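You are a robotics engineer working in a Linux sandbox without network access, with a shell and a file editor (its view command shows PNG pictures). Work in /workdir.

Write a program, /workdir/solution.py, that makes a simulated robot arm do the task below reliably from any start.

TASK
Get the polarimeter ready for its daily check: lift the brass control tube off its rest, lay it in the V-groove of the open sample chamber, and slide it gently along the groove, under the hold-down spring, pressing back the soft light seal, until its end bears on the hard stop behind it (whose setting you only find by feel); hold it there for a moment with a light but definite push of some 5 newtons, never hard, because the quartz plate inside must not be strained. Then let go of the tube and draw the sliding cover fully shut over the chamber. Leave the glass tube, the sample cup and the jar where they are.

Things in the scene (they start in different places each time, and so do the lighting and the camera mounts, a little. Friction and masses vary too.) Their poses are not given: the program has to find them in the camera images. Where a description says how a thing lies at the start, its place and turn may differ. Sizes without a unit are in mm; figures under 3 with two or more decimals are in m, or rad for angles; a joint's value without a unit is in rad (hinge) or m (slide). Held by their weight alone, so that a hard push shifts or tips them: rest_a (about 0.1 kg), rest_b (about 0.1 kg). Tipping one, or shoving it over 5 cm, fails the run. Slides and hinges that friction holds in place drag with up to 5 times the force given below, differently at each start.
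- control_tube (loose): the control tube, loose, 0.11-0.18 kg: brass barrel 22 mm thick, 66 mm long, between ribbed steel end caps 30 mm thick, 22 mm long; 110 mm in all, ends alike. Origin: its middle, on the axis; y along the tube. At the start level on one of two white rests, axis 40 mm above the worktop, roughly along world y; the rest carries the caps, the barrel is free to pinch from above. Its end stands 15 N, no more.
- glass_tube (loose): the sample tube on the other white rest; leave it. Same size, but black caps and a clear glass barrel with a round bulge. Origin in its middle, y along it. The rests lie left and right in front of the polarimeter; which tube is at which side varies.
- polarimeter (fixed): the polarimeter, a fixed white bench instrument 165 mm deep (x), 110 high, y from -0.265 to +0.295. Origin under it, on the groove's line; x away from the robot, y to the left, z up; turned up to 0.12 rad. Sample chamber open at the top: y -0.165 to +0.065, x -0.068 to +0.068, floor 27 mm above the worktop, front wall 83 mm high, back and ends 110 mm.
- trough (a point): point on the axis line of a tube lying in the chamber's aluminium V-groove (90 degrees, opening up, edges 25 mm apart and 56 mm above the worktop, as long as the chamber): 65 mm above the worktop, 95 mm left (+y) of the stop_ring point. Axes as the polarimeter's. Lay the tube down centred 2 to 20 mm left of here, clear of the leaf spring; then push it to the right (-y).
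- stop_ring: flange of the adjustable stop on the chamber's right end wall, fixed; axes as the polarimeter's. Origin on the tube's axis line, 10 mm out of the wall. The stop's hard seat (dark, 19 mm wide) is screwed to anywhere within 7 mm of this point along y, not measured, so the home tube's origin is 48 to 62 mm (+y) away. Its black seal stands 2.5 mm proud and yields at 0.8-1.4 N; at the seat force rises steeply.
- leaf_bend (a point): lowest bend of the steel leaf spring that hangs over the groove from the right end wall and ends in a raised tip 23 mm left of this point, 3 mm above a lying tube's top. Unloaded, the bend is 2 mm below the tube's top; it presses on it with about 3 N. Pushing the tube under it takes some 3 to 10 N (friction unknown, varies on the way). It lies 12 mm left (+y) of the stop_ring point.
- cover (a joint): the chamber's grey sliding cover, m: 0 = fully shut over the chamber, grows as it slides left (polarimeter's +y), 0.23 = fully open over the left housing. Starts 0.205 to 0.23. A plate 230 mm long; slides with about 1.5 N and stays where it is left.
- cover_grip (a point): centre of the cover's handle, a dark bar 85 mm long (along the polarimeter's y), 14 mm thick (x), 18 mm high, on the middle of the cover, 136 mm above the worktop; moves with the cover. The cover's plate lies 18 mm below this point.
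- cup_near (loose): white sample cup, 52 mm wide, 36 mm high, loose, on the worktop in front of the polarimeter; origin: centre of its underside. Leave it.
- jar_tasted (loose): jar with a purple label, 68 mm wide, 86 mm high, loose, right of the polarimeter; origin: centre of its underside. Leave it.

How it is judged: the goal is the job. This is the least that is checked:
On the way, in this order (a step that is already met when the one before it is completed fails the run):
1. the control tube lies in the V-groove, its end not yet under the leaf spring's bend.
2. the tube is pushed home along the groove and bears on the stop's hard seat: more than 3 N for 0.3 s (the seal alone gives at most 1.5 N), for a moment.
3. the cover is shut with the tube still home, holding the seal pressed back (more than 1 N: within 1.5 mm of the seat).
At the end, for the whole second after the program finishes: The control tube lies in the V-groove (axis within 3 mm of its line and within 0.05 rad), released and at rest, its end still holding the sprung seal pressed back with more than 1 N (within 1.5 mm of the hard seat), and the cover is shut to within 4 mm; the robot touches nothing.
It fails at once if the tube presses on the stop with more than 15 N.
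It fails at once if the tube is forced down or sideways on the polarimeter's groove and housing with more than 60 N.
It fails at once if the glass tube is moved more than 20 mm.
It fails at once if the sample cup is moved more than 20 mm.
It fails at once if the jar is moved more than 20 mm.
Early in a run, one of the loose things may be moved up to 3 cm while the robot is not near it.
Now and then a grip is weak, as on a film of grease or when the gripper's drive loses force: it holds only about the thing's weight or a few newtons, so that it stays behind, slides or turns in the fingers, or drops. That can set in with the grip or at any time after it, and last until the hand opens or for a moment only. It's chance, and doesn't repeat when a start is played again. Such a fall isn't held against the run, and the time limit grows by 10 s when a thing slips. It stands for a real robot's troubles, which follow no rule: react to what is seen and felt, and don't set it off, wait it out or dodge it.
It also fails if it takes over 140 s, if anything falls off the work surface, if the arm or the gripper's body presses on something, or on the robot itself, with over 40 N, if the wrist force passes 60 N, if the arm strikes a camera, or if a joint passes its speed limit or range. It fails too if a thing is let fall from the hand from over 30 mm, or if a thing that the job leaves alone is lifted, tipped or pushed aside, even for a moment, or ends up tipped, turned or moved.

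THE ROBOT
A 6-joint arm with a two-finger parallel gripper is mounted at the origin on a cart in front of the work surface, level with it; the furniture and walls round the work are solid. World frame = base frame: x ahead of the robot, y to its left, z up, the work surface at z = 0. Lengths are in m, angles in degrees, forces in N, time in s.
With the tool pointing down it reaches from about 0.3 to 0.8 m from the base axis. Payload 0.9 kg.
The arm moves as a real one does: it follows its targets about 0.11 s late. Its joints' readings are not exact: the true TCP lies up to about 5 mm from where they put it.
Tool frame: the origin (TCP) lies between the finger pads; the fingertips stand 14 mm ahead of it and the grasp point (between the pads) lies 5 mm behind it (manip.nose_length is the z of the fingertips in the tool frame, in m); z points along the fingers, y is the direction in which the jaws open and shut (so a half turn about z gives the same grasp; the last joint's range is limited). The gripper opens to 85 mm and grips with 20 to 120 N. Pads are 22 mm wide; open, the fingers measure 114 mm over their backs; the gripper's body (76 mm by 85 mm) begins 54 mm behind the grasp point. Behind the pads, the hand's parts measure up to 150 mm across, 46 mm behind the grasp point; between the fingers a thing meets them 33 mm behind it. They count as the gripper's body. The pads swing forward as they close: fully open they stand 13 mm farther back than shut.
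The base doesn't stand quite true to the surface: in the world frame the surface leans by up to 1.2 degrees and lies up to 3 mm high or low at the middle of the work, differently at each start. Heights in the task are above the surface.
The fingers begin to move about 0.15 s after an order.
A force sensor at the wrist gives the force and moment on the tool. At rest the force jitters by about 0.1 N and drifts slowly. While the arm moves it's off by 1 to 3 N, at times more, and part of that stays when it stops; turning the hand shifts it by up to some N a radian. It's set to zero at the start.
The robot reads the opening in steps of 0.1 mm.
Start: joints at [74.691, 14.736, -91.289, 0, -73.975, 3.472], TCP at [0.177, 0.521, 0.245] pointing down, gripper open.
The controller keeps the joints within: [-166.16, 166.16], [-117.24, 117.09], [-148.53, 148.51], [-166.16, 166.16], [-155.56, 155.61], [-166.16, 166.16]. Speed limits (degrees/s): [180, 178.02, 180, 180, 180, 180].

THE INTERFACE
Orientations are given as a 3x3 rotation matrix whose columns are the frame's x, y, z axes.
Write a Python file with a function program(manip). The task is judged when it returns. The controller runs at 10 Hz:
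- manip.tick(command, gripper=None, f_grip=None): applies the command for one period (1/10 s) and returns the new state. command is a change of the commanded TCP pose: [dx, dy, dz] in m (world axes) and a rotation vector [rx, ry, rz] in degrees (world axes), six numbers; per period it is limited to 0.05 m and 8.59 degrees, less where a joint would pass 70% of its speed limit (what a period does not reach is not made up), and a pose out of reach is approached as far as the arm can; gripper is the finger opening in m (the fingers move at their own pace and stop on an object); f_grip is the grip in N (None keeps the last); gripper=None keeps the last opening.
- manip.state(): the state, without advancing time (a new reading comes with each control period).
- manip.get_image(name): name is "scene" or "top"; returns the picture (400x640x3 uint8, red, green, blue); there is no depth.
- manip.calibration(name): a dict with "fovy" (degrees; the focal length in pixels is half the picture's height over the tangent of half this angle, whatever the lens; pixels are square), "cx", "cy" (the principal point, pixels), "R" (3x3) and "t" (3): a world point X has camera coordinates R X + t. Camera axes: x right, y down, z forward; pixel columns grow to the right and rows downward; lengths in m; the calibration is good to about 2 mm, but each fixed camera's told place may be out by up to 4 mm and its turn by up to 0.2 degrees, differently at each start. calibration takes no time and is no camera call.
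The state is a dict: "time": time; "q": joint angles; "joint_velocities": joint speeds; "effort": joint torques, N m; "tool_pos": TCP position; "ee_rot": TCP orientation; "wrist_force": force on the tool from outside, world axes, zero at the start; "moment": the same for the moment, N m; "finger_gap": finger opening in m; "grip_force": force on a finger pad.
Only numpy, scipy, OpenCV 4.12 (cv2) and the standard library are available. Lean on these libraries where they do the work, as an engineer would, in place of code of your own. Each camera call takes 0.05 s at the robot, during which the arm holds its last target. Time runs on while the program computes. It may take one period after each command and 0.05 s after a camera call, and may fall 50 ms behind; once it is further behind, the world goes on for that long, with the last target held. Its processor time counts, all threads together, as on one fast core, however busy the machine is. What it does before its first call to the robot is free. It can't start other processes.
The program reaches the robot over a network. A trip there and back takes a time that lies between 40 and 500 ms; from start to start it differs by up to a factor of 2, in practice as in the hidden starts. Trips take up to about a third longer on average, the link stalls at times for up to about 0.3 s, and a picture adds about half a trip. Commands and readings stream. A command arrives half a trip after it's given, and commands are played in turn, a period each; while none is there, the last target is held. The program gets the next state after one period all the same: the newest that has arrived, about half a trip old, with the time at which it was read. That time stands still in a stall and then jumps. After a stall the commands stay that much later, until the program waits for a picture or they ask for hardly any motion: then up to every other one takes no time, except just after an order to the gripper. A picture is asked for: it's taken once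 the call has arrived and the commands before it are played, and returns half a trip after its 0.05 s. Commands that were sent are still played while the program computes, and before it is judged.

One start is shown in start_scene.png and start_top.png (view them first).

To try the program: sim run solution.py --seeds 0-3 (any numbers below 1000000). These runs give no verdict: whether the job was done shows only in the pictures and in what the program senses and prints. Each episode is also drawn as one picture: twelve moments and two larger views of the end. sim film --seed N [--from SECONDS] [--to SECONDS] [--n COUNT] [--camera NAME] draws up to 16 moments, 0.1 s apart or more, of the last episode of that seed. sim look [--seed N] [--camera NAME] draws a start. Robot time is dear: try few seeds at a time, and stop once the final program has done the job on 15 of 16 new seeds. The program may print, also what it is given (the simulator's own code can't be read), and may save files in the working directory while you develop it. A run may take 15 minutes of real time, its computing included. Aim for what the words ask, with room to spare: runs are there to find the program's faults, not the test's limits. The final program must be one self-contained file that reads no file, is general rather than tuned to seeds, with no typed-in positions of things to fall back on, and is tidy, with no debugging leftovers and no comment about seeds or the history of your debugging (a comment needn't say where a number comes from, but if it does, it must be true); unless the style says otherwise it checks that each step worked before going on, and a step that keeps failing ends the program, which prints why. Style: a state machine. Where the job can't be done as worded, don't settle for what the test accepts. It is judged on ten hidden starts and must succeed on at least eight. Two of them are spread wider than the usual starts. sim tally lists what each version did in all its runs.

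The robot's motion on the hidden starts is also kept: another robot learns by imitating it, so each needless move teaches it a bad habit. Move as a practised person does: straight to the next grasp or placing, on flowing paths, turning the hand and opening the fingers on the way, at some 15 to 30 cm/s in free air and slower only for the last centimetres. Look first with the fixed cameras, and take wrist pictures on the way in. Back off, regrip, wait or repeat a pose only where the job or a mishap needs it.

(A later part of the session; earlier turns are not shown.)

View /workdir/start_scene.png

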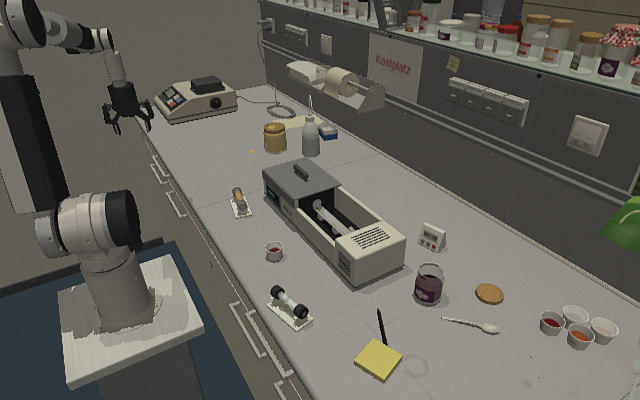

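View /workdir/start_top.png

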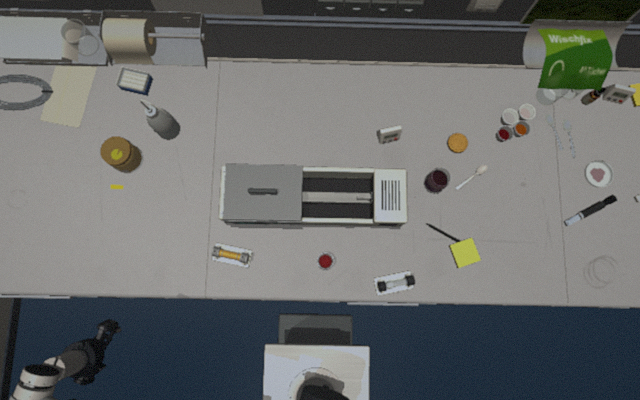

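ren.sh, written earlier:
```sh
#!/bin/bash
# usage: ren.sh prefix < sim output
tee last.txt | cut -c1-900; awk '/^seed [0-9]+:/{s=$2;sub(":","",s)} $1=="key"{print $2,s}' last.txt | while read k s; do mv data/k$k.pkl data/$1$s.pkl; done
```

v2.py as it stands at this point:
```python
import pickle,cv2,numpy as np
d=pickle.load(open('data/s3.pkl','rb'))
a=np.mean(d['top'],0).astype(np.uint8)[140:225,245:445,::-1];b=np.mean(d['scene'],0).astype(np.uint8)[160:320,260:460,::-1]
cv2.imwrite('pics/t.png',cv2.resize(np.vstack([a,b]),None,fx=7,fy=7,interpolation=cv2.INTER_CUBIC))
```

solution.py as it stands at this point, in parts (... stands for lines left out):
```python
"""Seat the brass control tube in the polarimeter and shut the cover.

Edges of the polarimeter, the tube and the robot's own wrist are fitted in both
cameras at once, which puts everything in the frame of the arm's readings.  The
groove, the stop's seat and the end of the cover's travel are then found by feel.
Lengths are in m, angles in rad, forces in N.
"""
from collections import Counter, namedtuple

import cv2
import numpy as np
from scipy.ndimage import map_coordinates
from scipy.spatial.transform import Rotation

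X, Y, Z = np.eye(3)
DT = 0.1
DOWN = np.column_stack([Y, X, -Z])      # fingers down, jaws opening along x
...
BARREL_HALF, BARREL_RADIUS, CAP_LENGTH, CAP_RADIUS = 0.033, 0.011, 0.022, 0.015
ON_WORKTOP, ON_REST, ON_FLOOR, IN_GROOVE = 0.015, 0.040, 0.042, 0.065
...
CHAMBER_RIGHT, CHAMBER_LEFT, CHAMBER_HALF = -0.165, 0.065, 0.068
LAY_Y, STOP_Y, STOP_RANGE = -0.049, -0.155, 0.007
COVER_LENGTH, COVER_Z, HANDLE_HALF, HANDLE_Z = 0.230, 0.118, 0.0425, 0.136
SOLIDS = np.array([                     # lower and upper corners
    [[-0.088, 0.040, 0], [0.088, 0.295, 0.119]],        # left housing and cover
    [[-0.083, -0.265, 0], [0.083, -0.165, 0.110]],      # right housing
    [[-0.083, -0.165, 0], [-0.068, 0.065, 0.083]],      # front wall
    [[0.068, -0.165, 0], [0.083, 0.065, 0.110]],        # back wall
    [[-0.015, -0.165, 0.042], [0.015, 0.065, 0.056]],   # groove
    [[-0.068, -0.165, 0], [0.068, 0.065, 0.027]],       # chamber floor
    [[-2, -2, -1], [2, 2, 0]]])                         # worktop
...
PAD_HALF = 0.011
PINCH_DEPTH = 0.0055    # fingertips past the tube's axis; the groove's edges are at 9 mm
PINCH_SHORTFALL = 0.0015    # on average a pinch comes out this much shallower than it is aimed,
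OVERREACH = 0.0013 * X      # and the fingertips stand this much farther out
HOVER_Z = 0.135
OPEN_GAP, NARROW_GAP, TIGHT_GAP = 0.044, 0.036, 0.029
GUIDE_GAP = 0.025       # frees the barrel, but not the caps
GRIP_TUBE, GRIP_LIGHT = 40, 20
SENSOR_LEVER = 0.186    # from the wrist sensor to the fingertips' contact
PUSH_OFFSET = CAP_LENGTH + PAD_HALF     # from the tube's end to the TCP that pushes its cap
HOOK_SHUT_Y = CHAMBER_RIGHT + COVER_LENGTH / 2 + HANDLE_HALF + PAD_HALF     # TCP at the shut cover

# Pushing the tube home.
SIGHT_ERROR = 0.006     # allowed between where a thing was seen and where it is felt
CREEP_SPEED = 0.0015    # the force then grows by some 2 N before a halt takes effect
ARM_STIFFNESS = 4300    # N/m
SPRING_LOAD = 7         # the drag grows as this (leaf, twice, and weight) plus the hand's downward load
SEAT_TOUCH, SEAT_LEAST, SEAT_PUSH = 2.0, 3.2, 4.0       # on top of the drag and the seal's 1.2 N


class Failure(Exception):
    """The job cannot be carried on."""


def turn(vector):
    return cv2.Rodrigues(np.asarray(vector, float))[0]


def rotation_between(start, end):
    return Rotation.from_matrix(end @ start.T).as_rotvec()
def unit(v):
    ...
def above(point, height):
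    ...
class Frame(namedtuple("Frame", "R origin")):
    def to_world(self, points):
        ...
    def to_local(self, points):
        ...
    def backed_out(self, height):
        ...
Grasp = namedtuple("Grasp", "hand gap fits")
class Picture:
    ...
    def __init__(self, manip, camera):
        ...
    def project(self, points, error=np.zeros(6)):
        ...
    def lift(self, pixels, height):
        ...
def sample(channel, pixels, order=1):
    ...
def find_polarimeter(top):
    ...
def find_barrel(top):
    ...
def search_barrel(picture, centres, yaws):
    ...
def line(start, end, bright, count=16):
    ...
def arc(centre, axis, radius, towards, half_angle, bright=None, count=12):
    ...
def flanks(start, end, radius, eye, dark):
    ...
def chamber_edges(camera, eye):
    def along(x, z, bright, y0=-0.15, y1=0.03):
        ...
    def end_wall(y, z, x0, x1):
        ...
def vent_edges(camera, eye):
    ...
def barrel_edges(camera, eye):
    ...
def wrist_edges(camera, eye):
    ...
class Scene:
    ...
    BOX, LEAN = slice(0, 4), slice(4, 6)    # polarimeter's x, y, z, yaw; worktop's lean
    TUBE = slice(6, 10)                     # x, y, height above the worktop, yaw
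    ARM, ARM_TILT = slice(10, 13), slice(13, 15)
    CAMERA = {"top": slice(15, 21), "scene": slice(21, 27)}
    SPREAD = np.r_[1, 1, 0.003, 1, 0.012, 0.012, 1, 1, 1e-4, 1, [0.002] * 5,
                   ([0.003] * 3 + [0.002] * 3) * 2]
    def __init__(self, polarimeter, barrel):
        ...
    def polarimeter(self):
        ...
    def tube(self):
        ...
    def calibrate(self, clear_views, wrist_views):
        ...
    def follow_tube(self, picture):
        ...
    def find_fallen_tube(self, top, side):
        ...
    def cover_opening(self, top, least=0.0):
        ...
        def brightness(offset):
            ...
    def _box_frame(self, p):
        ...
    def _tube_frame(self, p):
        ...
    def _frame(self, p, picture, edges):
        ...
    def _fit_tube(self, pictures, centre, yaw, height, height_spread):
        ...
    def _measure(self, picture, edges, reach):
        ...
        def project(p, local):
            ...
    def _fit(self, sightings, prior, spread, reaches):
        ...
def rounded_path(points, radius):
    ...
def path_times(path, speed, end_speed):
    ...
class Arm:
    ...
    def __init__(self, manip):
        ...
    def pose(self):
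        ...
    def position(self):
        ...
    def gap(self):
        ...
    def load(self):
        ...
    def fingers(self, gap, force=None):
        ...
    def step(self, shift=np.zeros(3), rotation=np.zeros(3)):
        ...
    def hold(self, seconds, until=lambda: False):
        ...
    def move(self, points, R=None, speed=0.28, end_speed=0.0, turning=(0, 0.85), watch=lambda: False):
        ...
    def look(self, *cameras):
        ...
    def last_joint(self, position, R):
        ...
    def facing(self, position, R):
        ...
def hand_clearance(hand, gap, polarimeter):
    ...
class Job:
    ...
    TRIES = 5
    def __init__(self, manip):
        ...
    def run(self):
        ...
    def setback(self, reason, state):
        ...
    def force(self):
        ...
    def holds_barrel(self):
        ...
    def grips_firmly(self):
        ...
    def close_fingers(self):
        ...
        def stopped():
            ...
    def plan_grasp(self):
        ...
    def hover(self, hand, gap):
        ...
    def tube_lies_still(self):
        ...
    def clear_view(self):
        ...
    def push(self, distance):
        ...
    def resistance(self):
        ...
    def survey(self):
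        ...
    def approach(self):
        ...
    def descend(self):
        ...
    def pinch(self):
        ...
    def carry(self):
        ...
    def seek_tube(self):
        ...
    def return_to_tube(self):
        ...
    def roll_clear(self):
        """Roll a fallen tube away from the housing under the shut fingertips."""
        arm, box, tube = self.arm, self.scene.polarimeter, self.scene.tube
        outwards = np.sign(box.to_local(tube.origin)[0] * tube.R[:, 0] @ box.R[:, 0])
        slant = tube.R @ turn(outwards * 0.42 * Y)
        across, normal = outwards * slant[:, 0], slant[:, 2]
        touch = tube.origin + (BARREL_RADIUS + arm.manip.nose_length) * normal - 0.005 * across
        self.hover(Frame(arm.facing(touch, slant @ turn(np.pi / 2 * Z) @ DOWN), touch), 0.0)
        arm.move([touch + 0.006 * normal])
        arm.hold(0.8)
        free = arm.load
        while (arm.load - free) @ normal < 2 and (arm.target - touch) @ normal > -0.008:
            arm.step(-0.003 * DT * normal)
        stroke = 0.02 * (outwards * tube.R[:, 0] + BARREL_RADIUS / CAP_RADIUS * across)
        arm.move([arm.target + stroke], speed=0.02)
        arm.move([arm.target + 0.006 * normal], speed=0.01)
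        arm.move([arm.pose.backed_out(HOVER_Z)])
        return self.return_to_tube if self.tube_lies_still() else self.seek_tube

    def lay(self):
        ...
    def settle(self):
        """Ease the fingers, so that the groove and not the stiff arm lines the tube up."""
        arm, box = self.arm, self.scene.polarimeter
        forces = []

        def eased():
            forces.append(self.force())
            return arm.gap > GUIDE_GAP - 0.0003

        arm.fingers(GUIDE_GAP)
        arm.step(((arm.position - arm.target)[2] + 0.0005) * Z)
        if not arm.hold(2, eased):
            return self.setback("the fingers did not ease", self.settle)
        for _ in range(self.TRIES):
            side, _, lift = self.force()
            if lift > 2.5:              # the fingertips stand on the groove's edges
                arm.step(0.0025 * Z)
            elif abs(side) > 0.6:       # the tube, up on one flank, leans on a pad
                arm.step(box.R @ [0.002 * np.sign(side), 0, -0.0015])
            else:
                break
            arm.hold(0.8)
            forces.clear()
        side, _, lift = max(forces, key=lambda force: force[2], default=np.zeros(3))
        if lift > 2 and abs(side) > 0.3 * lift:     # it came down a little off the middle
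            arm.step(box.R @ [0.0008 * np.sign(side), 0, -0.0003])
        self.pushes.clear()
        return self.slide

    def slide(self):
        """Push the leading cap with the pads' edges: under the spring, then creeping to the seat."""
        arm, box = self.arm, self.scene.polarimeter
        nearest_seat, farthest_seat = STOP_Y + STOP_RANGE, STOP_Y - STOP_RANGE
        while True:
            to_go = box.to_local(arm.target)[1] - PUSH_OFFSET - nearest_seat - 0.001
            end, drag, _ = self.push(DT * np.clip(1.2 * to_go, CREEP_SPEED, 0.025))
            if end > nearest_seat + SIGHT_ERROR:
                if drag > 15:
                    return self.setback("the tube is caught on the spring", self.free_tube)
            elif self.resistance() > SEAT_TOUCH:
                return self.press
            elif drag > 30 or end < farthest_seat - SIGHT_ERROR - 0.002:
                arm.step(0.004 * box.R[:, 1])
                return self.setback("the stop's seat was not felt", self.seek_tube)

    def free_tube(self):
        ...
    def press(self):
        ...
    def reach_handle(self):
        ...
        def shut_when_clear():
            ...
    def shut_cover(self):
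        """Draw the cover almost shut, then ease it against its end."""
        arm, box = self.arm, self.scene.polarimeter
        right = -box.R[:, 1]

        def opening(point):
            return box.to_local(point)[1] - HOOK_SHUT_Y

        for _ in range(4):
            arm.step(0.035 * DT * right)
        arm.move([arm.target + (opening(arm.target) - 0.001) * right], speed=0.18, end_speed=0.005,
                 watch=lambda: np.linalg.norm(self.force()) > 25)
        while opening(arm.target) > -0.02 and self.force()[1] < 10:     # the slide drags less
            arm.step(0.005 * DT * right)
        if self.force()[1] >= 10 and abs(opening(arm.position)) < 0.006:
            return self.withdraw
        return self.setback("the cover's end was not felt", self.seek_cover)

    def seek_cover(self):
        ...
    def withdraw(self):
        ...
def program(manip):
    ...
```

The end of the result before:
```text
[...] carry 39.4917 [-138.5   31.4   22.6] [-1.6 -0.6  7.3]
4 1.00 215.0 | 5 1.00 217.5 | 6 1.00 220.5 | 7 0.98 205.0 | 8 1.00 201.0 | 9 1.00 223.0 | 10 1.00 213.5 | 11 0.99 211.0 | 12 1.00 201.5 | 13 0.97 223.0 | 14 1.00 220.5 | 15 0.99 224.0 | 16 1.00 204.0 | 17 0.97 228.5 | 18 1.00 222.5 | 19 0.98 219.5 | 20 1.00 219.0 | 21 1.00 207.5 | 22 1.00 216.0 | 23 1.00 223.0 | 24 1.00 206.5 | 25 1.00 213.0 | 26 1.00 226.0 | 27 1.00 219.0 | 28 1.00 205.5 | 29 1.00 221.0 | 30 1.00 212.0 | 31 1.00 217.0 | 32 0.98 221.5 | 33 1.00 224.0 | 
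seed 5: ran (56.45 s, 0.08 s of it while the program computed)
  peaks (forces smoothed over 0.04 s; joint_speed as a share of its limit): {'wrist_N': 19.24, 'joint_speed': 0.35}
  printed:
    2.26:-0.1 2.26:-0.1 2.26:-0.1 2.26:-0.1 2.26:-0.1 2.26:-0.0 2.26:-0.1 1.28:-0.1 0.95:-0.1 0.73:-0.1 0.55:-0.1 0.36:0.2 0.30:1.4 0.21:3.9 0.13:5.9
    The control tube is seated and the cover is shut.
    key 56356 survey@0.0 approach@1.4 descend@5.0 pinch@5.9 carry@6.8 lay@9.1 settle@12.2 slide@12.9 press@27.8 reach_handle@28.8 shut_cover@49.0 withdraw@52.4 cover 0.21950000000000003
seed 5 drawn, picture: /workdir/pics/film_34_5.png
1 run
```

```bash
cd /workdir; python3 - <<'E'
s=open('solution.py').read()
def rep(a,b):
    global s
    assert a in s,a
    s=s.replace(a,b)
rep("arm.step(-0.003 * DT * normal)\n","arm.step(-0.002 * DT * normal)\n        arm.step(arm.position - arm.target)\n")
rep("arm.move([touch + 0.006 * normal])","arm.move([touch + 0.005 * normal])")
rep('''        arm.step(((arm.position - arm.target)[2] + 0.0005) * Z)
''','''        # A tube that has turned in the fingers touches early; the pads must still reach its cap.
        height = min(box.to_local(arm.position)[2] + 0.0005, IN_GROOVE + self.pinch_height + 0.006)
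        arm.step((height - box.to_local(arm.target)[2]) * Z)
''')
rep('''            elif self.resistance() > SEAT_TOUCH:
                return self.press
            elif drag > 30 or end < farthest_seat - SIGHT_ERROR - 0.002:
                arm.step(0.004 * box.R[:, 1])
                return self.setback("the stop's seat was not felt", self.seek_tube)
''','''            elif drag > 18 or end < farthest_seat - SIGHT_ERROR - 0.002:
                arm.step(0.006 * box.R[:, 1])
                return self.setback("the stop's seat was not felt", self.seek_tube)
            elif self.resistance() > SEAT_TOUCH:
                return self.press
''')
rep('''        while opening(arm.target) > -0.02 and self.force()[1] < 10:     # the slide drags less
''','''        while opening(arm.target) > -0.02 and self.force()[1] < COVER_END_FORCE:
''')
rep("self.force()[1] >= 10 and abs(opening(arm.position)) < 0.006","self.force()[1] >= COVER_END_FORCE and abs(opening(arm.position)) < SIGHT_ERROR")
rep("\n\n\nclass Failure","\nCOVER_END_FORCE = 10    # more than the cover's slide drags\n\n\nclass Failure")
rep("# Pushing the tube home.","# Feeling for the ends of travel.")
rep("        for _ in range(4):\n            arm.step(0.035","        for _ in range(4):      # meet the handle softly\n            arm.step(0.035")
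rep("SPRING_LOAD = 7         # the drag grows as this (leaf, twice, and weight) plus the hand's downward load","SPRING_LOAD = 7         # the drag is proportional to this plus the hand's downward load")
rep("Lengths are in m, angles in rad, forces in N.","""Lengths are in m, angles in rad, forces in N.

States:   survey > approach > descend > pinch > carry > lay > settle > slide > press
          > reach_handle > shut_cover > withdraw
Recovery: seek_tube, return_to_tube, roll_clear, free_tube, seek_cover""")
open('solution.py','w').write(s)
E
(cat solution.py wrap.txt drop.txt; echo "XD=-0.17") > devdrop.py; sim run devdrop.py --seeds 13 | ./ren.sh d; sed -n 1,65p solution.py; sed -n '/^class Job/,$p' solution.py
```

```text
seed 13: ran (86.92 s, 0.07 s of it while the program computed)
  peaks (forces smoothed over 0.04 s; joint_speed as a share of its limit): {'wrist_N': 22.49, 'joint_speed': 0.4}
  printed:
    Recovering: the tube slipped out.
    [-97. -78.  15.] 0.0
    Recovering: the tube lies too near the housing.
    [-105.  -77.   15.] 0.01
    Recovering: the tube lies too near the housing.
    [-123.  -76.   15.] 0.0
    Recovering: the tube lies too near the housing.
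    [-132.  -75.   15.] 0.01
    The control tube is seated and the cover is shut.
    key 86434 survey@0.0 approach@1.4 descend@6.2 pinch@7.1 carry@8.0 seek_tube@9.6 return_to_tube@14.3 roll_clear@14.3 return_to_tube@28.7 roll_clear@28.7 return_to_tube@41.0 roll_clear@41.0 return_to_tube@53.2 descend@56.5 pinch@57.5 carry@58.3 lay@60.3 settle@63.2 slide@64.1 press@75.4 reach_handle@76.5 shut_cover@79.2 withdraw@82.8 cover 0.22100000000000003
seed 13 drawn, picture: /workdir/pics/film_35_13.png
1 run
"""Seat the brass control tube in the polarimeter and shut the cover.

Edges of the polarimeter, the tube and the robot's own wrist are fitted in both
cameras at once, which puts everything in the frame of the arm's readings.  The
groove, the stop's seat and the end of the cover's travel are then found by feel.
Lengths are in m, angles in rad, forces in N.

States:   survey > approach > descend > pinch > carry > lay > settle > slide > press
          > reach_handle > shut_cover > withdraw
Recovery: seek_tube, return_to_tube, roll_clear, free_tube, seek_cover
"""
from collections import Counter, namedtuple

import cv2
import numpy as np
from scipy.ndimage import map_coordinates
from scipy.spatial.transform import Rotation

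X, Y, Z = np.eye(3)
DT = 0.1
DOWN = np.column_stack([Y, X, -Z])      # fingers down, jaws opening along x

# The tube, and the heights of its axis above the worktop.
BARREL_HALF, BARREL_RADIUS, CAP_LENGTH, CAP_RADIUS = 0.033, 0.011, 0.022, 0.015
ON_WORKTOP, ON_REST, ON_FLOOR, IN_GROOVE = 0.015, 0.040, 0.042, 0.065

# The polarimeter, in its own frame.
CHAMBER_RIGHT, CHAMBER_LEFT, CHAMBER_HALF = -0.165, 0.065, 0.068
LAY_Y, STOP_Y, STOP_RANGE = -0.049, -0.155, 0.007
COVER_LENGTH, COVER_Z, HANDLE_HALF, HANDLE_Z = 0.230, 0.118, 0.0425, 0.136
SOLIDS = np.array([                     # lower and upper corners
    [[-0.088, 0.040, 0], [0.088, 0.295, 0.119]],        # left housing and cover
    [[-0.083, -0.265, 0], [0.083, -0.165, 0.110]],      # right housing
    [[-0.083, -0.165, 0], [-0.068, 0.065, 0.083]],      # front wall
    [[0.068, -0.165, 0], [0.083, 0.065, 0.110]],        # back wall
    [[-0.015, -0.165, 0.042], [0.015, 0.065, 0.056]],   # groove
    [[-0.068, -0.165, 0], [0.068, 0.065, 0.027]],       # chamber floor
    [[-2, -2, -1], [2, 2, 0]]])                         # worktop

# The hand.
PAD_HALF = 0.011
PINCH_DEPTH = 0.0055    # fingertips past the tube's axis; the groove's edges are at 9 mm
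PINCH_SHORTFALL = 0.0015    # on average a pinch comes out this much shallower than it is aimed,
OVERREACH = 0.0013 * X      # and the fingertips stand this much farther out
HOVER_Z = 0.135
OPEN_GAP, NARROW_GAP, TIGHT_GAP = 0.044, 0.036, 0.029
GUIDE_GAP = 0.025       # frees the barrel, but not the caps
GRIP_TUBE, GRIP_LIGHT = 40, 20
SENSOR_LEVER = 0.186    # from the wrist sensor to the fingertips' contact
PUSH_OFFSET = CAP_LENGTH + PAD_HALF     # from the tube's end to the TCP that pushes its cap
HOOK_SHUT_Y = CHAMBER_RIGHT + COVER_LENGTH / 2 + HANDLE_HALF + PAD_HALF     # TCP at the shut cover

# Feeling for the ends of travel.
SIGHT_ERROR = 0.006     # allowed between where a thing was seen and where it is felt
CREEP_SPEED = 0.0015    # the force then grows by some 2 N before a halt takes effect
ARM_STIFFNESS = 4300    # N/m
SPRING_LOAD = 7         # the drag is proportional to this plus the hand's downward load
SEAT_TOUCH, SEAT_LEAST, SEAT_PUSH = 2.0, 3.2, 4.0       # on top of the drag and the seal's 1.2 N
COVER_END_FORCE = 10    # more than the cover's slide drags


class Failure(Exception):
    """The job cannot be carried on."""


class Job:
    """Each state is a method that returns the next state, or None when the job is done."""

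    TRIES = 5

    def __init__(self, manip):
        self.arm = Arm(manip)
        self.pinch_height = manip.nose_length - PINCH_DEPTH     # TCP above the tube's axis
        self.setbacks = Counter()
        self.scene = self.first_views = self.cover = None
        self.tare = np.zeros(3)
        self.pushes = []

    def run(self):
        state = self.survey
        while state:
            state = state()

    def setback(self, reason, state):
        """Go on with a recovery state, unless the same thing keeps going wrong."""
        self.setbacks[reason] += 1
        if self.setbacks[reason] >= self.TRIES:
            raise Failure(f"{reason} ({self.TRIES} times)")
        print(f"Recovering: {reason}.")
        return state

    # Helpers

    def force(self):
        """Force on the fingertips in the polarimeter's axes."""
        return (self.arm.load - self.tare) @ self.scene.polarimeter.R

    def holds_barrel(self):
        return 0.0175 < self.arm.gap < 0.0235

    def grips_firmly(self):
        return self.arm.state["grip_force"] > 0.7 * GRIP_TUBE

    def close_fingers(self):
        """Shut the fingers and wait until they grip firmly or have come to a stand."""
        gaps = {}

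        def stopped():
            gaps[self.arm.state["time"]] = self.arm.gap
            steady = len(gaps) > 3 and np.ptp(list(gaps.values())[-4:]) < 0.0003
            return self.grips_firmly() or (steady and self.arm.gap < GUIDE_GAP)

        self.arm.fingers(0.0, GRIP_TUBE)
        self.arm.hold(2.5, stopped)

    def plan_grasp(self):
        """How to take the barrel: upright and well open, unless the instrument is too near."""
        tube, plans = self.scene.tube, []
        for gap in (OPEN_GAP, NARROW_GAP, TIGHT_GAP):
            for tilt in np.radians(np.arange(-36, 37, 4)):
                R = tube.R @ turn(tilt * Y) @ DOWN
                hand = Frame(R, tube.origin + (PINCH_SHORTFALL - self.pinch_height) * R[:, 2])
                clearance = min(0.007, hand_clearance(hand, gap, self.scene.polarimeter))
                plans.append((clearance > 0.0015, clearance - 0.003 * abs(tilt) + 0.1 * gap, hand, gap))
        fits, _, hand, gap = max(plans, key=lambda plan: plan[:2])
        return Grasp(Frame(self.arm.facing(hand.origin, hand.R), hand.origin), gap, fits)

    def hover(self, hand, gap):
        """Go to where this pose is straight ahead of the fingers."""
        spot = hand.backed_out(max(HOVER_Z, hand.origin[2] + 0.06))
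        away = (self.arm.target - spot) * [1, 1, 0]
        via = [above(spot + 0.05 * unit(away), 0.175)] if np.linalg.norm(away) > 0.1 else []
        self.arm.fingers(gap)
        self.arm.move(via + [spot], hand.R)

    def tube_lies_still(self):
        """Watch the tube until two looks agree; False if it is gone or keeps rolling."""
        for _ in range(2 * self.TRIES):
            moved = self.scene.follow_tube(*self.arm.look("scene"))
            if not moved:
                return moved is not None
        return False

    def clear_view(self):
        """Back out along the fingers and swing beside the base, out of both cameras' way."""
        arm = self.arm
        aside = np.array([0.23, 0.33, 0.22])
        arm.fingers(TIGHT_GAP)
        arm.move([arm.pose.backed_out(0.2), aside], arm.facing(aside, DOWN), turning=(0.3, 1))

    def push(self, distance):
        """One step along the groove, giving way if a pad leans on the barrel or bears down.

        Records and returns the place of the tube's end, the drag and the upward force.
        """
        arm, box = self.arm, self.scene.polarimeter
        side, drag, lift = self.force()
        give_x = 0.001 * np.sign(side) * (abs(side) > 1.2 * abs(drag) + 0.5)
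        give_z = 0.0002 * np.clip(lift - 2, 0, 5)
        arm.step(box.R @ [give_x * DT, -distance, give_z * DT] if distance else np.zeros(3))
        self.pushes.append((box.to_local(arm.position)[1] - PUSH_OFFSET, *self.force()[1:]))
        return self.pushes[-1]

    def resistance(self):
        """The push beyond the drag that was felt just short of here."""
        end, drag, lift = np.array(self.pushes).T
        before = np.flatnonzero(end > end[-1] + 0.0007)[-6:]
        if len(before) == 0:
            return 0.0
        normal = SPRING_LOAD + np.maximum(lift, -4)
        old_drag = np.median(drag[before])
        change = old_drag * (normal[-3:].mean() / np.median(normal[before]) - 1)
        return drag[-1] - old_drag - np.clip(change, -3, 3)

    # States

    def survey(self):
        self.first_views = top, _ = self.arm.look("top", "scene")
        polarimeter, barrel = find_polarimeter(top), find_barrel(top)
        if polarimeter is None or barrel is None:
            return self.setback("the polarimeter or the brass tube is not in sight", self.survey)
        self.scene = Scene(polarimeter, barrel)
        return self.approach

    def approach(self):
        """Go over the tube, tie the cameras to the arm there, and see that the tube is still in place."""
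        hand, gap, _ = self.plan_grasp()
        self.hover(hand, gap)
        top, side = self.arm.look("top", "scene")
        if not self.scene.calibrate(self.first_views, [top, side]):
            self.clear_view()
            return self.setback("the pictures do not fit the polarimeter's shape", self.survey)
        self.cover = self.scene.cover_opening(self.first_views[0], least=0.2)
        if self.scene.follow_tube(side) is None:
            return self.setback("the tube is not where it was", self.seek_tube)
        return self.descend

    def descend(self):
        hand, gap, fits = self.plan_grasp()
        if not fits:
            return self.return_to_tube
        self.tare = self.arm.load * Z
        self.arm.fingers(gap)
        if self.arm.move([hand.to_world(-0.04 * Z), hand.origin], hand.R, turning=(0, 0.6),
                         watch=lambda: self.force()[2] > 8):
            return self.pinch
        return self.setback("the fingers met something on the way down", self.seek_tube)

    def pinch(self):
        arm = self.arm
        self.close_fingers()
        if not self.holds_barrel():
            return self.setback("the fingers missed the barrel", self.seek_tube)
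        if not self.grips_firmly():
            arm.fingers(NARROW_GAP)
            arm.hold(2, lambda: arm.gap > NARROW_GAP - 0.001)
            return self.setback("the grip is weak", self.pinch)
        x, _, z = self.scene.polarimeter.to_local(self.scene.tube.origin)
        return self.settle if np.hypot(x, z - IN_GROOVE) < 0.006 else self.carry

    def carry(self):
        """Lift the tube and bring it in over the low front wall to just above the groove."""
        arm, box = self.arm, self.scene.polarimeter
        start = arm.target
        x, y, z = box.to_local(start)
        height = max(0.152 + self.pinch_height, z + 0.04)
        end = box.to_world([0, LAY_Y, IN_GROOVE + self.pinch_height + 0.005])
        path = [arm.pose.backed_out(start[2] + height - z)]
        if x < -0.1 and y > CHAMBER_LEFT:       # keep in front of the cover's handle
            path.append(box.to_world([min(-0.05, x * 0.1 / (y - LAY_Y)), LAY_Y + 0.1, height]))
        path += [box.to_world([0, LAY_Y, height]), end]
        if arm.move(path, arm.facing(end, box.R @ DOWN), speed=0.25, turning=(0.2, 0.7),
                    watch=lambda: not self.holds_barrel()):
            return self.lay
        left_behind = np.linalg.norm(arm.position - start) < 0.05
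        return self.setback("the tube slipped out", self.return_to_tube if left_behind else self.seek_tube)

    def seek_tube(self):
        self.clear_view()
        if not self.scene.find_fallen_tube(*self.arm.look("top", "scene")):
            return self.setback("the tube is nowhere to be seen", self.seek_tube)
        return self.return_to_tube

    def return_to_tube(self):
        """Go over the tube again and, unless the chamber hides it, see that it lies still."""
        hand, gap, fits = self.plan_grasp()
        x, _, z = self.scene.polarimeter.to_local(self.scene.tube.origin)
        if not fits:
            if z > ON_WORKTOP + 0.005:
                raise Failure("the tube lies where the fingers cannot get round it")
            return self.setback("the tube lies too near the housing", self.roll_clear)
        self.hover(hand, gap)
        if abs(x) < CHAMBER_HALF or self.tube_lies_still():
            return self.descend
        return self.setback("the tube is not where it was", self.seek_tube)

    def roll_clear(self):
        """Roll a fallen tube away from the housing under the shut fingertips."""
        arm, box, tube = self.arm, self.scene.polarimeter, self.scene.tube
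        outwards = np.sign(box.to_local(tube.origin)[0] * tube.R[:, 0] @ box.R[:, 0])
        slant = tube.R @ turn(outwards * 0.42 * Y)
        across, normal = outwards * slant[:, 0], slant[:, 2]
        touch = tube.origin + (BARREL_RADIUS + arm.manip.nose_length) * normal - 0.005 * across
        self.hover(Frame(arm.facing(touch, slant @ turn(np.pi / 2 * Z) @ DOWN), touch), 0.0)
        arm.move([touch + 0.005 * normal])
        arm.hold(0.8)
        free = arm.load
        while (arm.load - free) @ normal < 2 and (arm.target - touch) @ normal > -0.008:
            arm.step(-0.002 * DT * normal)
        arm.step(arm.position - arm.target)
        stroke = 0.02 * (outwards * tube.R[:, 0] + BARREL_RADIUS / CAP_RADIUS * across)
        arm.move([arm.target + stroke], speed=0.02)
        arm.move([arm.target + 0.006 * normal], speed=0.01)
        arm.move([arm.pose.backed_out(HOVER_Z)])
        return self.return_to_tube if self.tube_lies_still() else self.seek_tube

    def lay(self):
        """Lower the tube until the groove takes its weight."""
        arm, box = self.arm, self.scene.polarimeter
        laid = IN_GROOVE + self.pinch_height
        hanging = []
        while box.to_local(arm.target)[2] > laid - 0.012:
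            arm.step(-0.0025 * DT * box.R[:, 2])
            if not self.holds_barrel():
                return self.setback("the tube slipped out", self.seek_tube)
            lift = self.force()[2]
            if abs(arm.state["joint_velocities"]).max() < 1.5:
                hanging.append(lift)
                if lift > min(np.median(hanging), 0.5) + 2:
                    return self.settle
        raise Failure("the groove was not felt under the tube")

    def settle(self):
        """Ease the fingers, so that the groove and not the stiff arm lines the tube up."""
        arm, box = self.arm, self.scene.polarimeter
        forces = []

        def eased():
            forces.append(self.force())
            return arm.gap > GUIDE_GAP - 0.0003

        arm.fingers(GUIDE_GAP)
        # A tube that has turned in the fingers touches early; the pads must still reach its cap.
        height = min(box.to_local(arm.position)[2] + 0.0005, IN_GROOVE + self.pinch_height + 0.006)
        arm.step((height - box.to_local(arm.target)[2]) * Z)
        if not arm.hold(2, eased):
            return self.setback("the fingers did not ease", self.settle)
        for _ in range(self.TRIES):
            side, _, lift = self.force()
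            if lift > 2.5:              # the fingertips stand on the groove's edges
                arm.step(0.0025 * Z)
            elif abs(side) > 0.6:       # the tube, up on one flank, leans on a pad
                arm.step(box.R @ [0.002 * np.sign(side), 0, -0.0015])
            else:
                break
            arm.hold(0.8)
            forces.clear()
        side, _, lift = max(forces, key=lambda force: force[2], default=np.zeros(3))
        if lift > 2 and abs(side) > 0.3 * lift:     # it came down a little off the middle
            arm.step(box.R @ [0.0008 * np.sign(side), 0, -0.0003])
        self.pushes.clear()
        return self.slide

    def slide(self):
        """Push the leading cap with the pads' edges: under the spring, then creeping to the seat."""
        arm, box = self.arm, self.scene.polarimeter
        nearest_seat, farthest_seat = STOP_Y + STOP_RANGE, STOP_Y - STOP_RANGE
        while True:
            to_go = box.to_local(arm.target)[1] - PUSH_OFFSET - nearest_seat - 0.001
            end, drag, _ = self.push(DT * np.clip(1.2 * to_go, CREEP_SPEED, 0.025))
            if end > nearest_seat + SIGHT_ERROR:
                if drag > 15:
                    return self.setback("the tube is caught on the spring", self.free_tube)
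            elif drag > 18 or end < farthest_seat - SIGHT_ERROR - 0.002:
                arm.step(0.006 * box.R[:, 1])
                return self.setback("the stop's seat was not felt", self.seek_tube)
            elif self.resistance() > SEAT_TOUCH:
                return self.press

    def free_tube(self):
        """Take the push off, so that a tube that rides high can sink into the groove."""
        self.arm.move([self.arm.position + self.scene.polarimeter.R @ [0, 0.004, -0.001]])
        self.arm.hold(0.8)
        return self.settle

    def press(self):
        """Hold the push. Only the seat keeps resisting; a patch of friction gives way."""
        for _ in range(self.TRIES):
            halted_at, until = self.pushes[-1][0], self.arm.state["time"] + 1.0
            while self.arm.state["time"] < until:
                self.push(0)
            if halted_at - self.pushes[-1][0] > 0.0005 or self.resistance() < 1:
                break
            if self.resistance() > SEAT_LEAST:
                return self.reach_handle
            self.push((SEAT_PUSH - self.resistance()) / ARM_STIFFNESS)
        return self.slide

    def reach_handle(self):
        """Let go, and swing over the cover's handle to set the shut fingers down behind it."""
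        arm, box = self.arm, self.scene.polarimeter
        spot = box.to_world([0, HOOK_SHUT_Y + self.cover + 0.012, HANDLE_Z + 0.006])
        # Near the end of its reach the hand points outwards.
        tilt = np.clip((np.hypot(*spot[:2]) - 0.75) / 0.25, 0, 0.4)
        clear = spot[2] + 0.042
        arm.fingers(NARROW_GAP)
        arm.step(0.004 * box.R[:, 1])
        arm.hold(0.2)

        def shut_when_clear():
            if arm.target[2] > spot[2]:
                arm.fingers(0.0, GRIP_LIGHT)

        arm.move([above(arm.target, clear), above(spot + 0.01 * box.R[:, 1], clear), spot],
                 arm.facing(spot, box.R @ turn(-tilt * Y) @ DOWN), turning=(0.3, 0.8),
                 watch=shut_when_clear)
        return self.shut_cover

    def shut_cover(self):
        """Draw the cover almost shut, then ease it against its end."""
        arm, box = self.arm, self.scene.polarimeter
        right = -box.R[:, 1]

        def opening(point):
            return box.to_local(point)[1] - HOOK_SHUT_Y

        for _ in range(4):      # meet the handle softly
            arm.step(0.035 * DT * right)
        arm.move([arm.target + (opening(arm.target) - 0.001) * right], speed=0.18, end_speed=0.005,
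                 watch=lambda: np.linalg.norm(self.force()) > 25)
        while opening(arm.target) > -0.02 and self.force()[1] < COVER_END_FORCE:
            arm.step(0.005 * DT * right)
        if self.force()[1] >= COVER_END_FORCE and abs(opening(arm.position)) < SIGHT_ERROR:
            return self.withdraw
        return self.setback("the cover's end was not felt", self.seek_cover)

    def seek_cover(self):
        self.clear_view()
        self.cover = self.scene.cover_opening(*self.arm.look("top"))
        return self.reach_handle

    def withdraw(self):
        arm = self.arm
        free = arm.position + 0.012 * self.scene.polarimeter.R[:, 1]
        arm.move([free, free + 0.06 * Z])
        print("The control tube is seated and the cover is shut.")
        return None


def program(manip):
    try:
        Job(manip).run()
    except Failure as failure:
        print(f"Stopped: {failure}.")
```

```bash
cd /workdir; python3 - <<'E'
s=open('solution.py').read()
def rep(a,b):
    global s
    assert a in s,a
    s=s.replace(a,b)
rep("        arm.step(arm.position - arm.target)\n        stroke","        arm.step(arm.position - 0.0006 * normal - arm.target)\n        stroke")
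rep("SEAT_TOUCH, SEAT_LEAST, SEAT_PUSH = 2.0, 3.2, 4.0       # on top of the drag and the seal's 1.2 N","SEAL_FORCE = 1.3\nSEAT_TOUCH, SEAT_LEAST, SEAT_PUSH = 1.8, 3.2, 3.9       # on top of the drag and the seal")
rep("""                return self.reach_handle
            self.push(""","""                print(f"The tube bears on the seat with about {self.resistance() + SEAL_FORCE:.1f} N, "
                      f"{1000 * (self.pushes[-1][0] - STOP_Y):+.1f} mm from the stop's flange.")
                return self.reach_handle
            self.push(""")
rep("PINCH_DEPTH = 0.0055    #","PINCH_DEPTH = 0.0055        #")
open('solution.py','w').write(s)
E
sim run solution.py --seeds 1000-1007
```

```text
seed 1000: ran (36.16 s, 0.07 s of it while the program computed)
  peaks (forces smoothed over 0.04 s; joint_speed as a share of its limit): {'wrist_N': 19.22, 'joint_speed': 0.29}
  printed:
    The tube bears on the seat with about 5.1 N, -2.3 mm from the stop's flange.
    The control tube is seated and the cover is shut.
seed 1001: ran (39.24 s, 0.08 s of it while the program computed)
  peaks (forces smoothed over 0.04 s; joint_speed as a share of its limit): {'wrist_N': 18.62, 'joint_speed': 0.29}
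  printed:
    The tube bears on the seat with about 5.9 N, -5.9 mm from the stop's flange.
    The control tube is seated and the cover is shut.
seed 1002: ran (36.01 s, 0.08 s of it while the program computed)
  peaks (forces smoothed over 0.04 s; joint_speed as a share of its limit): {'wrist_N': 16.37, 'joint_speed': 0.3}
  printed:
    The tube bears on the seat with about 4.9 N, -6.8 mm from the stop's flange.
    The control tube is seated and the cover is shut.
seed 1003: ran (31.27 s, 0.08 s of it while the program computed)
  peaks (forces smoothed over 0.04 s; joint_speed as a share of its limit): {'wrist_N': 18.48, 'joint_speed': 0.41}
  printed:
    The tube bears on the seat with about 5.6 N, +3.1 mm from the stop's flange.
    The control tube is seated and the cover is shut.
seed 1004: ran (38.86 s, 0.09 s of it while the program computed)
  peaks (forces smoothed over 0.04 s; joint_speed as a share of its limit): {'wrist_N': 15.76, 'joint_speed': 0.28}
  printed:
    The tube bears on the seat with about 5.4 N, -5.3 mm from the stop's flange.
    The control tube is seated and the cover is shut.
seed 1005: ran (29.68 s, 0.1 s of it while the program computed)
  peaks (forces smoothed over 0.04 s; joint_speed as a share of its limit): {'wrist_N': 17.67, 'joint_speed': 0.22}
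  printed:
    The tube bears on the seat with about 6.0 N, +5.4 mm from the stop's flange.
    The control tube is seated and the cover is shut.
seed 1006: ran (33.94 s, 0.09 s of it while the program computed)
  peaks (forces smoothed over 0.04 s; joint_speed as a share of its limit): {'wrist_N': 17.92, 'joint_speed': 0.27}
  printed:
    The tube bears on the seat with about 5.6 N, -0.9 mm from the stop's flange.
    The control tube is seated and the cover is shut.
seed 1007: ran (32.82 s, 0.08 s of it while the program computed)
  peaks (forces smoothed over 0.04 s; joint_speed as a share of its limit): {'wrist_N': 18.85, 'joint_speed': 0.38}
  printed:
    The tube bears on the seat with about 7.6 N, +0.0 mm from the stop's flange.
    The control tube is seated and the cover is shut.
seed 1000 drawn, picture: /workdir/pics/film_43_1000.png
seed 1001 drawn, picture: /workdir/pics/film_43_1001.png
seed 1002 drawn, picture: /workdir/pics/film_43_1002.png
seed 1003 drawn, picture: /workdir/pics/film_43_1003.png
seed 1004 drawn, picture: /workdir/pics/film_43_1004.png
seed 1005 drawn, picture: /workdir/pics/film_43_1005.png
seed 1006 drawn, picture: /workdir/pics/film_43_1006.png
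seed 1007 drawn, picture: /workdir/pics/film_43_1007.png
8 run
```

```bash
cd /workdir; sim run solution.py --seeds 1008-1015 | grep -v drawn; python3 -c "
import cv2,glob,numpy as np
L=[]
for s in range(1000,1016):
    i=cv2.imread(glob.glob(f'pics/film_*_{s}.png')[0])[770:1030,90:530].copy();cv2.putText(i,str(s),(5,20),0,.7,(0,255,0),2);L.append(i)
cv2.imwrite('pics/t.png',np.vstack([np.hstack(L[i:i+4]) for i in range(0,16,4)]))"
```

View /workdir/pics/t.png

```text
seed 1008: ran (34.62 s, 0.11 s of it while the program computed)
  peaks (forces smoothed over 0.04 s; joint_speed as a share of its limit): {'wrist_N': 21.73, 'joint_speed': 0.32}
  printed:
    The tube bears on the seat with about 5.8 N, -1.4 mm from the stop's flange.
    The control tube is seated and the cover is shut.
seed 1009: ran (25.77 s, 0.11 s of it while the program computed)
  peaks (forces smoothed over 0.04 s; joint_speed as a share of its limit): {'wrist_N': 15.85, 'joint_speed': 0.4}
  printed:
    The tube bears on the seat with about 6.0 N, +8.1 mm from the stop's flange.
    The control tube is seated and the cover is shut.
seed 1010: ran (33.8 s, 0.1 s of it while the program computed)
  peaks (forces smoothed over 0.04 s; joint_speed as a share of its limit): {'wrist_N': 17.65, 'joint_speed': 0.23}
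  printed:
    The tube bears on the seat with about 5.3 N, -4.2 mm from the stop's flange.
    The control tube is seated and the cover is shut.
seed 1011: ran (30.84 s, 0.11 s of it while the program computed)
  peaks (forces smoothed over 0.04 s; joint_speed as a share of its limit): {'wrist_N': 17.08, 'joint_speed': 0.46}
  printed:
    The tube bears on the seat with about 6.9 N, +2.6 mm from the stop's flange.
    The control tube is seated and the cover is shut.
seed 1012: ran (34.39 s, 0.09 s of it while the program computed)
  peaks (forces smoothed over 0.04 s; joint_speed as a share of its limit): {'wrist_N': 20.98, 'joint_speed': 0.29}
  printed:
    The tube bears on the seat with about 6.3 N, -2.4 mm from the stop's flange.
    The control tube is seated and the cover is shut.
seed 1013: ran (37.01 s, 0.1 s of it while the program computed)
  peaks (forces smoothed over 0.04 s; joint_speed as a share of its limit): {'wrist_N': 17.39, 'joint_speed': 0.34}
  printed:
    The tube bears on the seat with about 5.2 N, -3.7 mm from the stop's flange.
    The control tube is seated and the cover is shut.
seed 1014: ran (33.45 s, 0.08 s of it while the program computed)
  peaks (forces smoothed over 0.04 s; joint_speed as a share of its limit): {'wrist_N': 16.1, 'joint_speed': 0.25}
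  printed:
    The tube bears on the seat with about 4.6 N, -2.2 mm from the stop's flange.
    The control tube is seated and the cover is shut.
seed 1015: ran (34.67 s, 0.08 s of it while the program computed)
  peaks (forces smoothed over 0.04 s; joint_speed as a share of its limit): {'wrist_N': 18.61, 'joint_speed': 0.43}
  printed:
    The tube bears on the seat with about 6.1 N, +4.1 mm from the stop's flange.
    The control tube is seated and the cover is shut.
8 run
```

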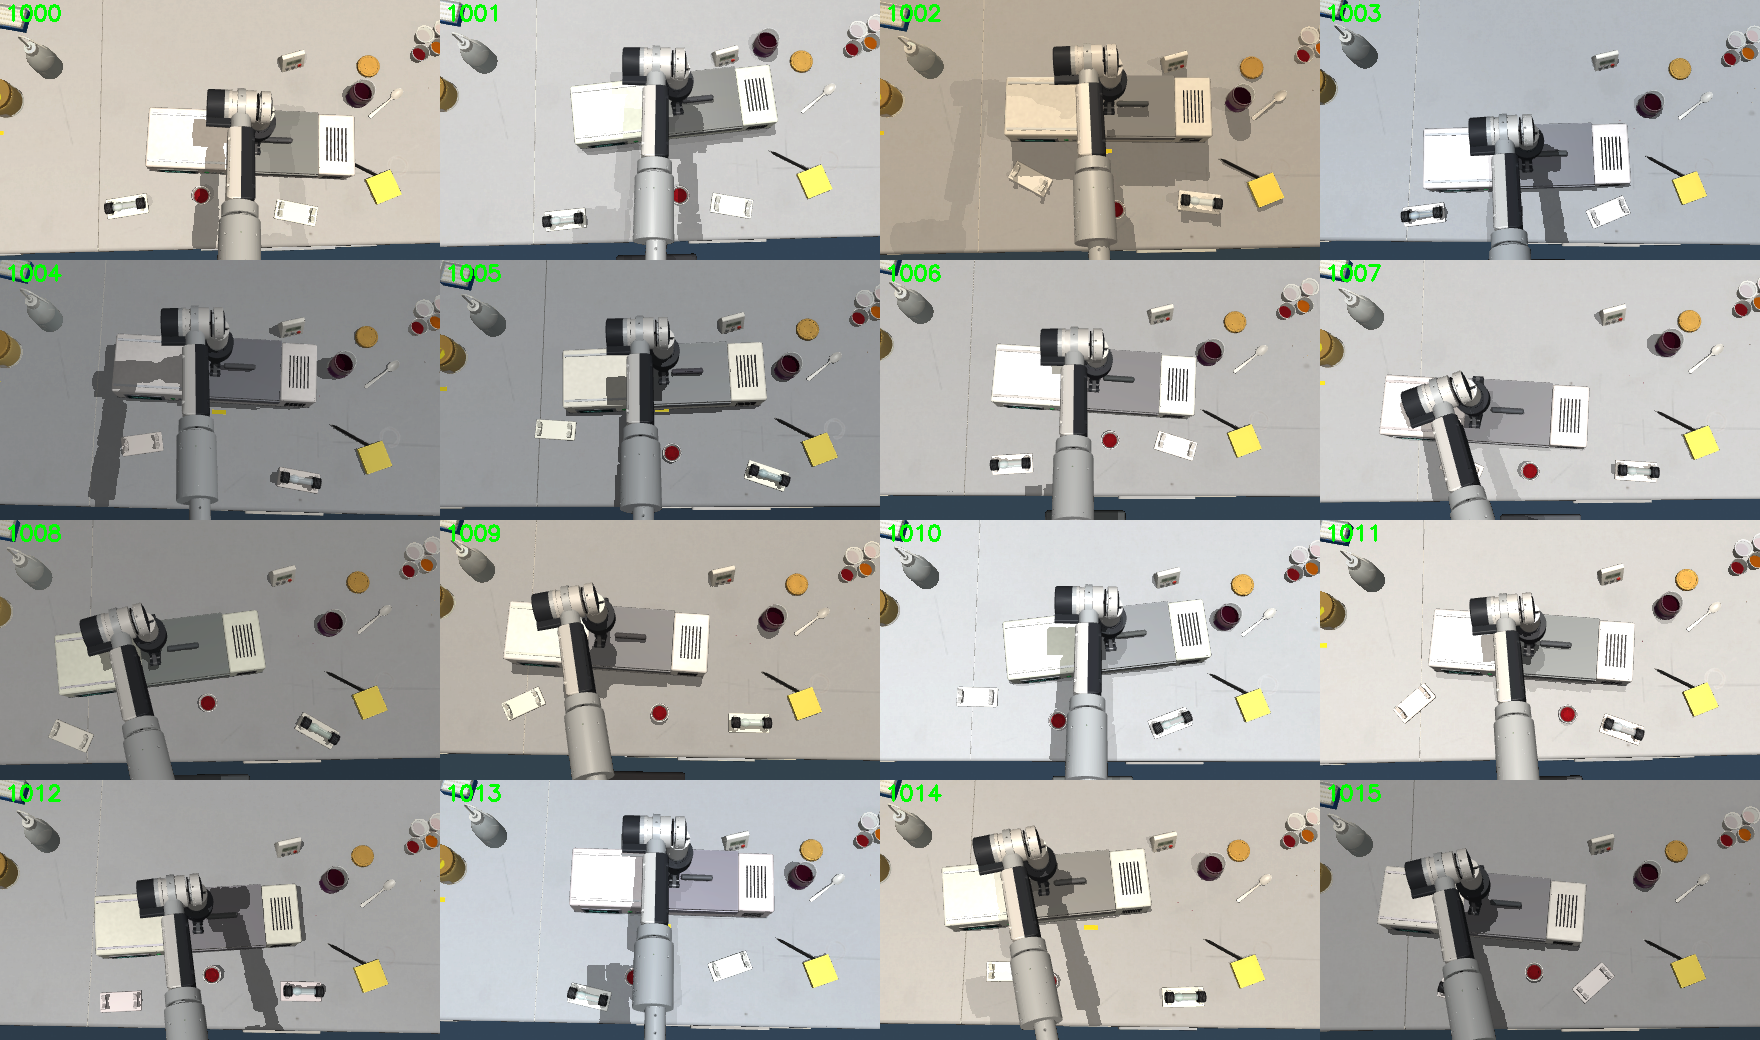

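```bash
cd /workdir; sim tally; grep -nE "open\(|pickle|seed" solution.py; wc -l solution.py
```

```text
versions 1-6: 17 runs
version 7, dev.py: 4 runs, on seeds 11,15,20,32; peak wrist force 19 N, highest fall 0 mm, largest shift of a thing to be left alone 3 mm
version 8, dev.py: 5 runs, on seeds 5,23-25,29; peak wrist force 19 N, highest fall 0 mm, largest shift of a thing to be left alone 3 mm
version 9, devdrop.py: 1 runs, on seeds 18; peak wrist force 55 N, highest fall 91 mm, largest shift of a thing to be left alone 1 mm
version 10, devdrop.py: 1 runs, on seeds 13; peak wrist force 73 N, highest fall 116 mm, largest shift of a thing to be left alone 0 mm
version 11, devdrop.py: 1 runs, on seeds 31; peak wrist force 79 N, highest fall 54 mm, largest shift of a thing to be left alone 1 mm
version 12, devdrop.py: 1 runs, on seeds 16; peak wrist force 22 N, highest fall 24 mm, largest shift of a thing to be left alone 1 mm
version 13, devdrop.py: 1 runs, on seeds 18; peak wrist force 27 N, highest fall 86 mm, largest shift of a thing to be left alone 18 mm
version 14, devdrop.py: 1 runs, on seeds 13; peak wrist force 46 N, highest fall 92 mm, largest shift of a thing to be left alone 0 mm
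version 15, devdrop.py: 1 runs, on seeds 31; peak wrist force 12 N, highest fall 54 mm, largest shift of a thing to be left alone 1 mm
version 16, devprobe.py: 1 runs, on seeds 5; peak wrist force 19 N, highest fall 0 mm, largest shift of a thing to be left alone 2 mm
version 17, devdrop.py: 1 runs, on seeds 13; peak wrist force 22 N, highest fall 116 mm, largest shift of a thing to be left alone 0 mm
version 18, solution.py as it stands: 16 runs, on seeds 1000-1015; peak wrist force 22 N, highest fall 0 mm, largest shift of a thing to be left alone 2 mm
883 solution.py
```

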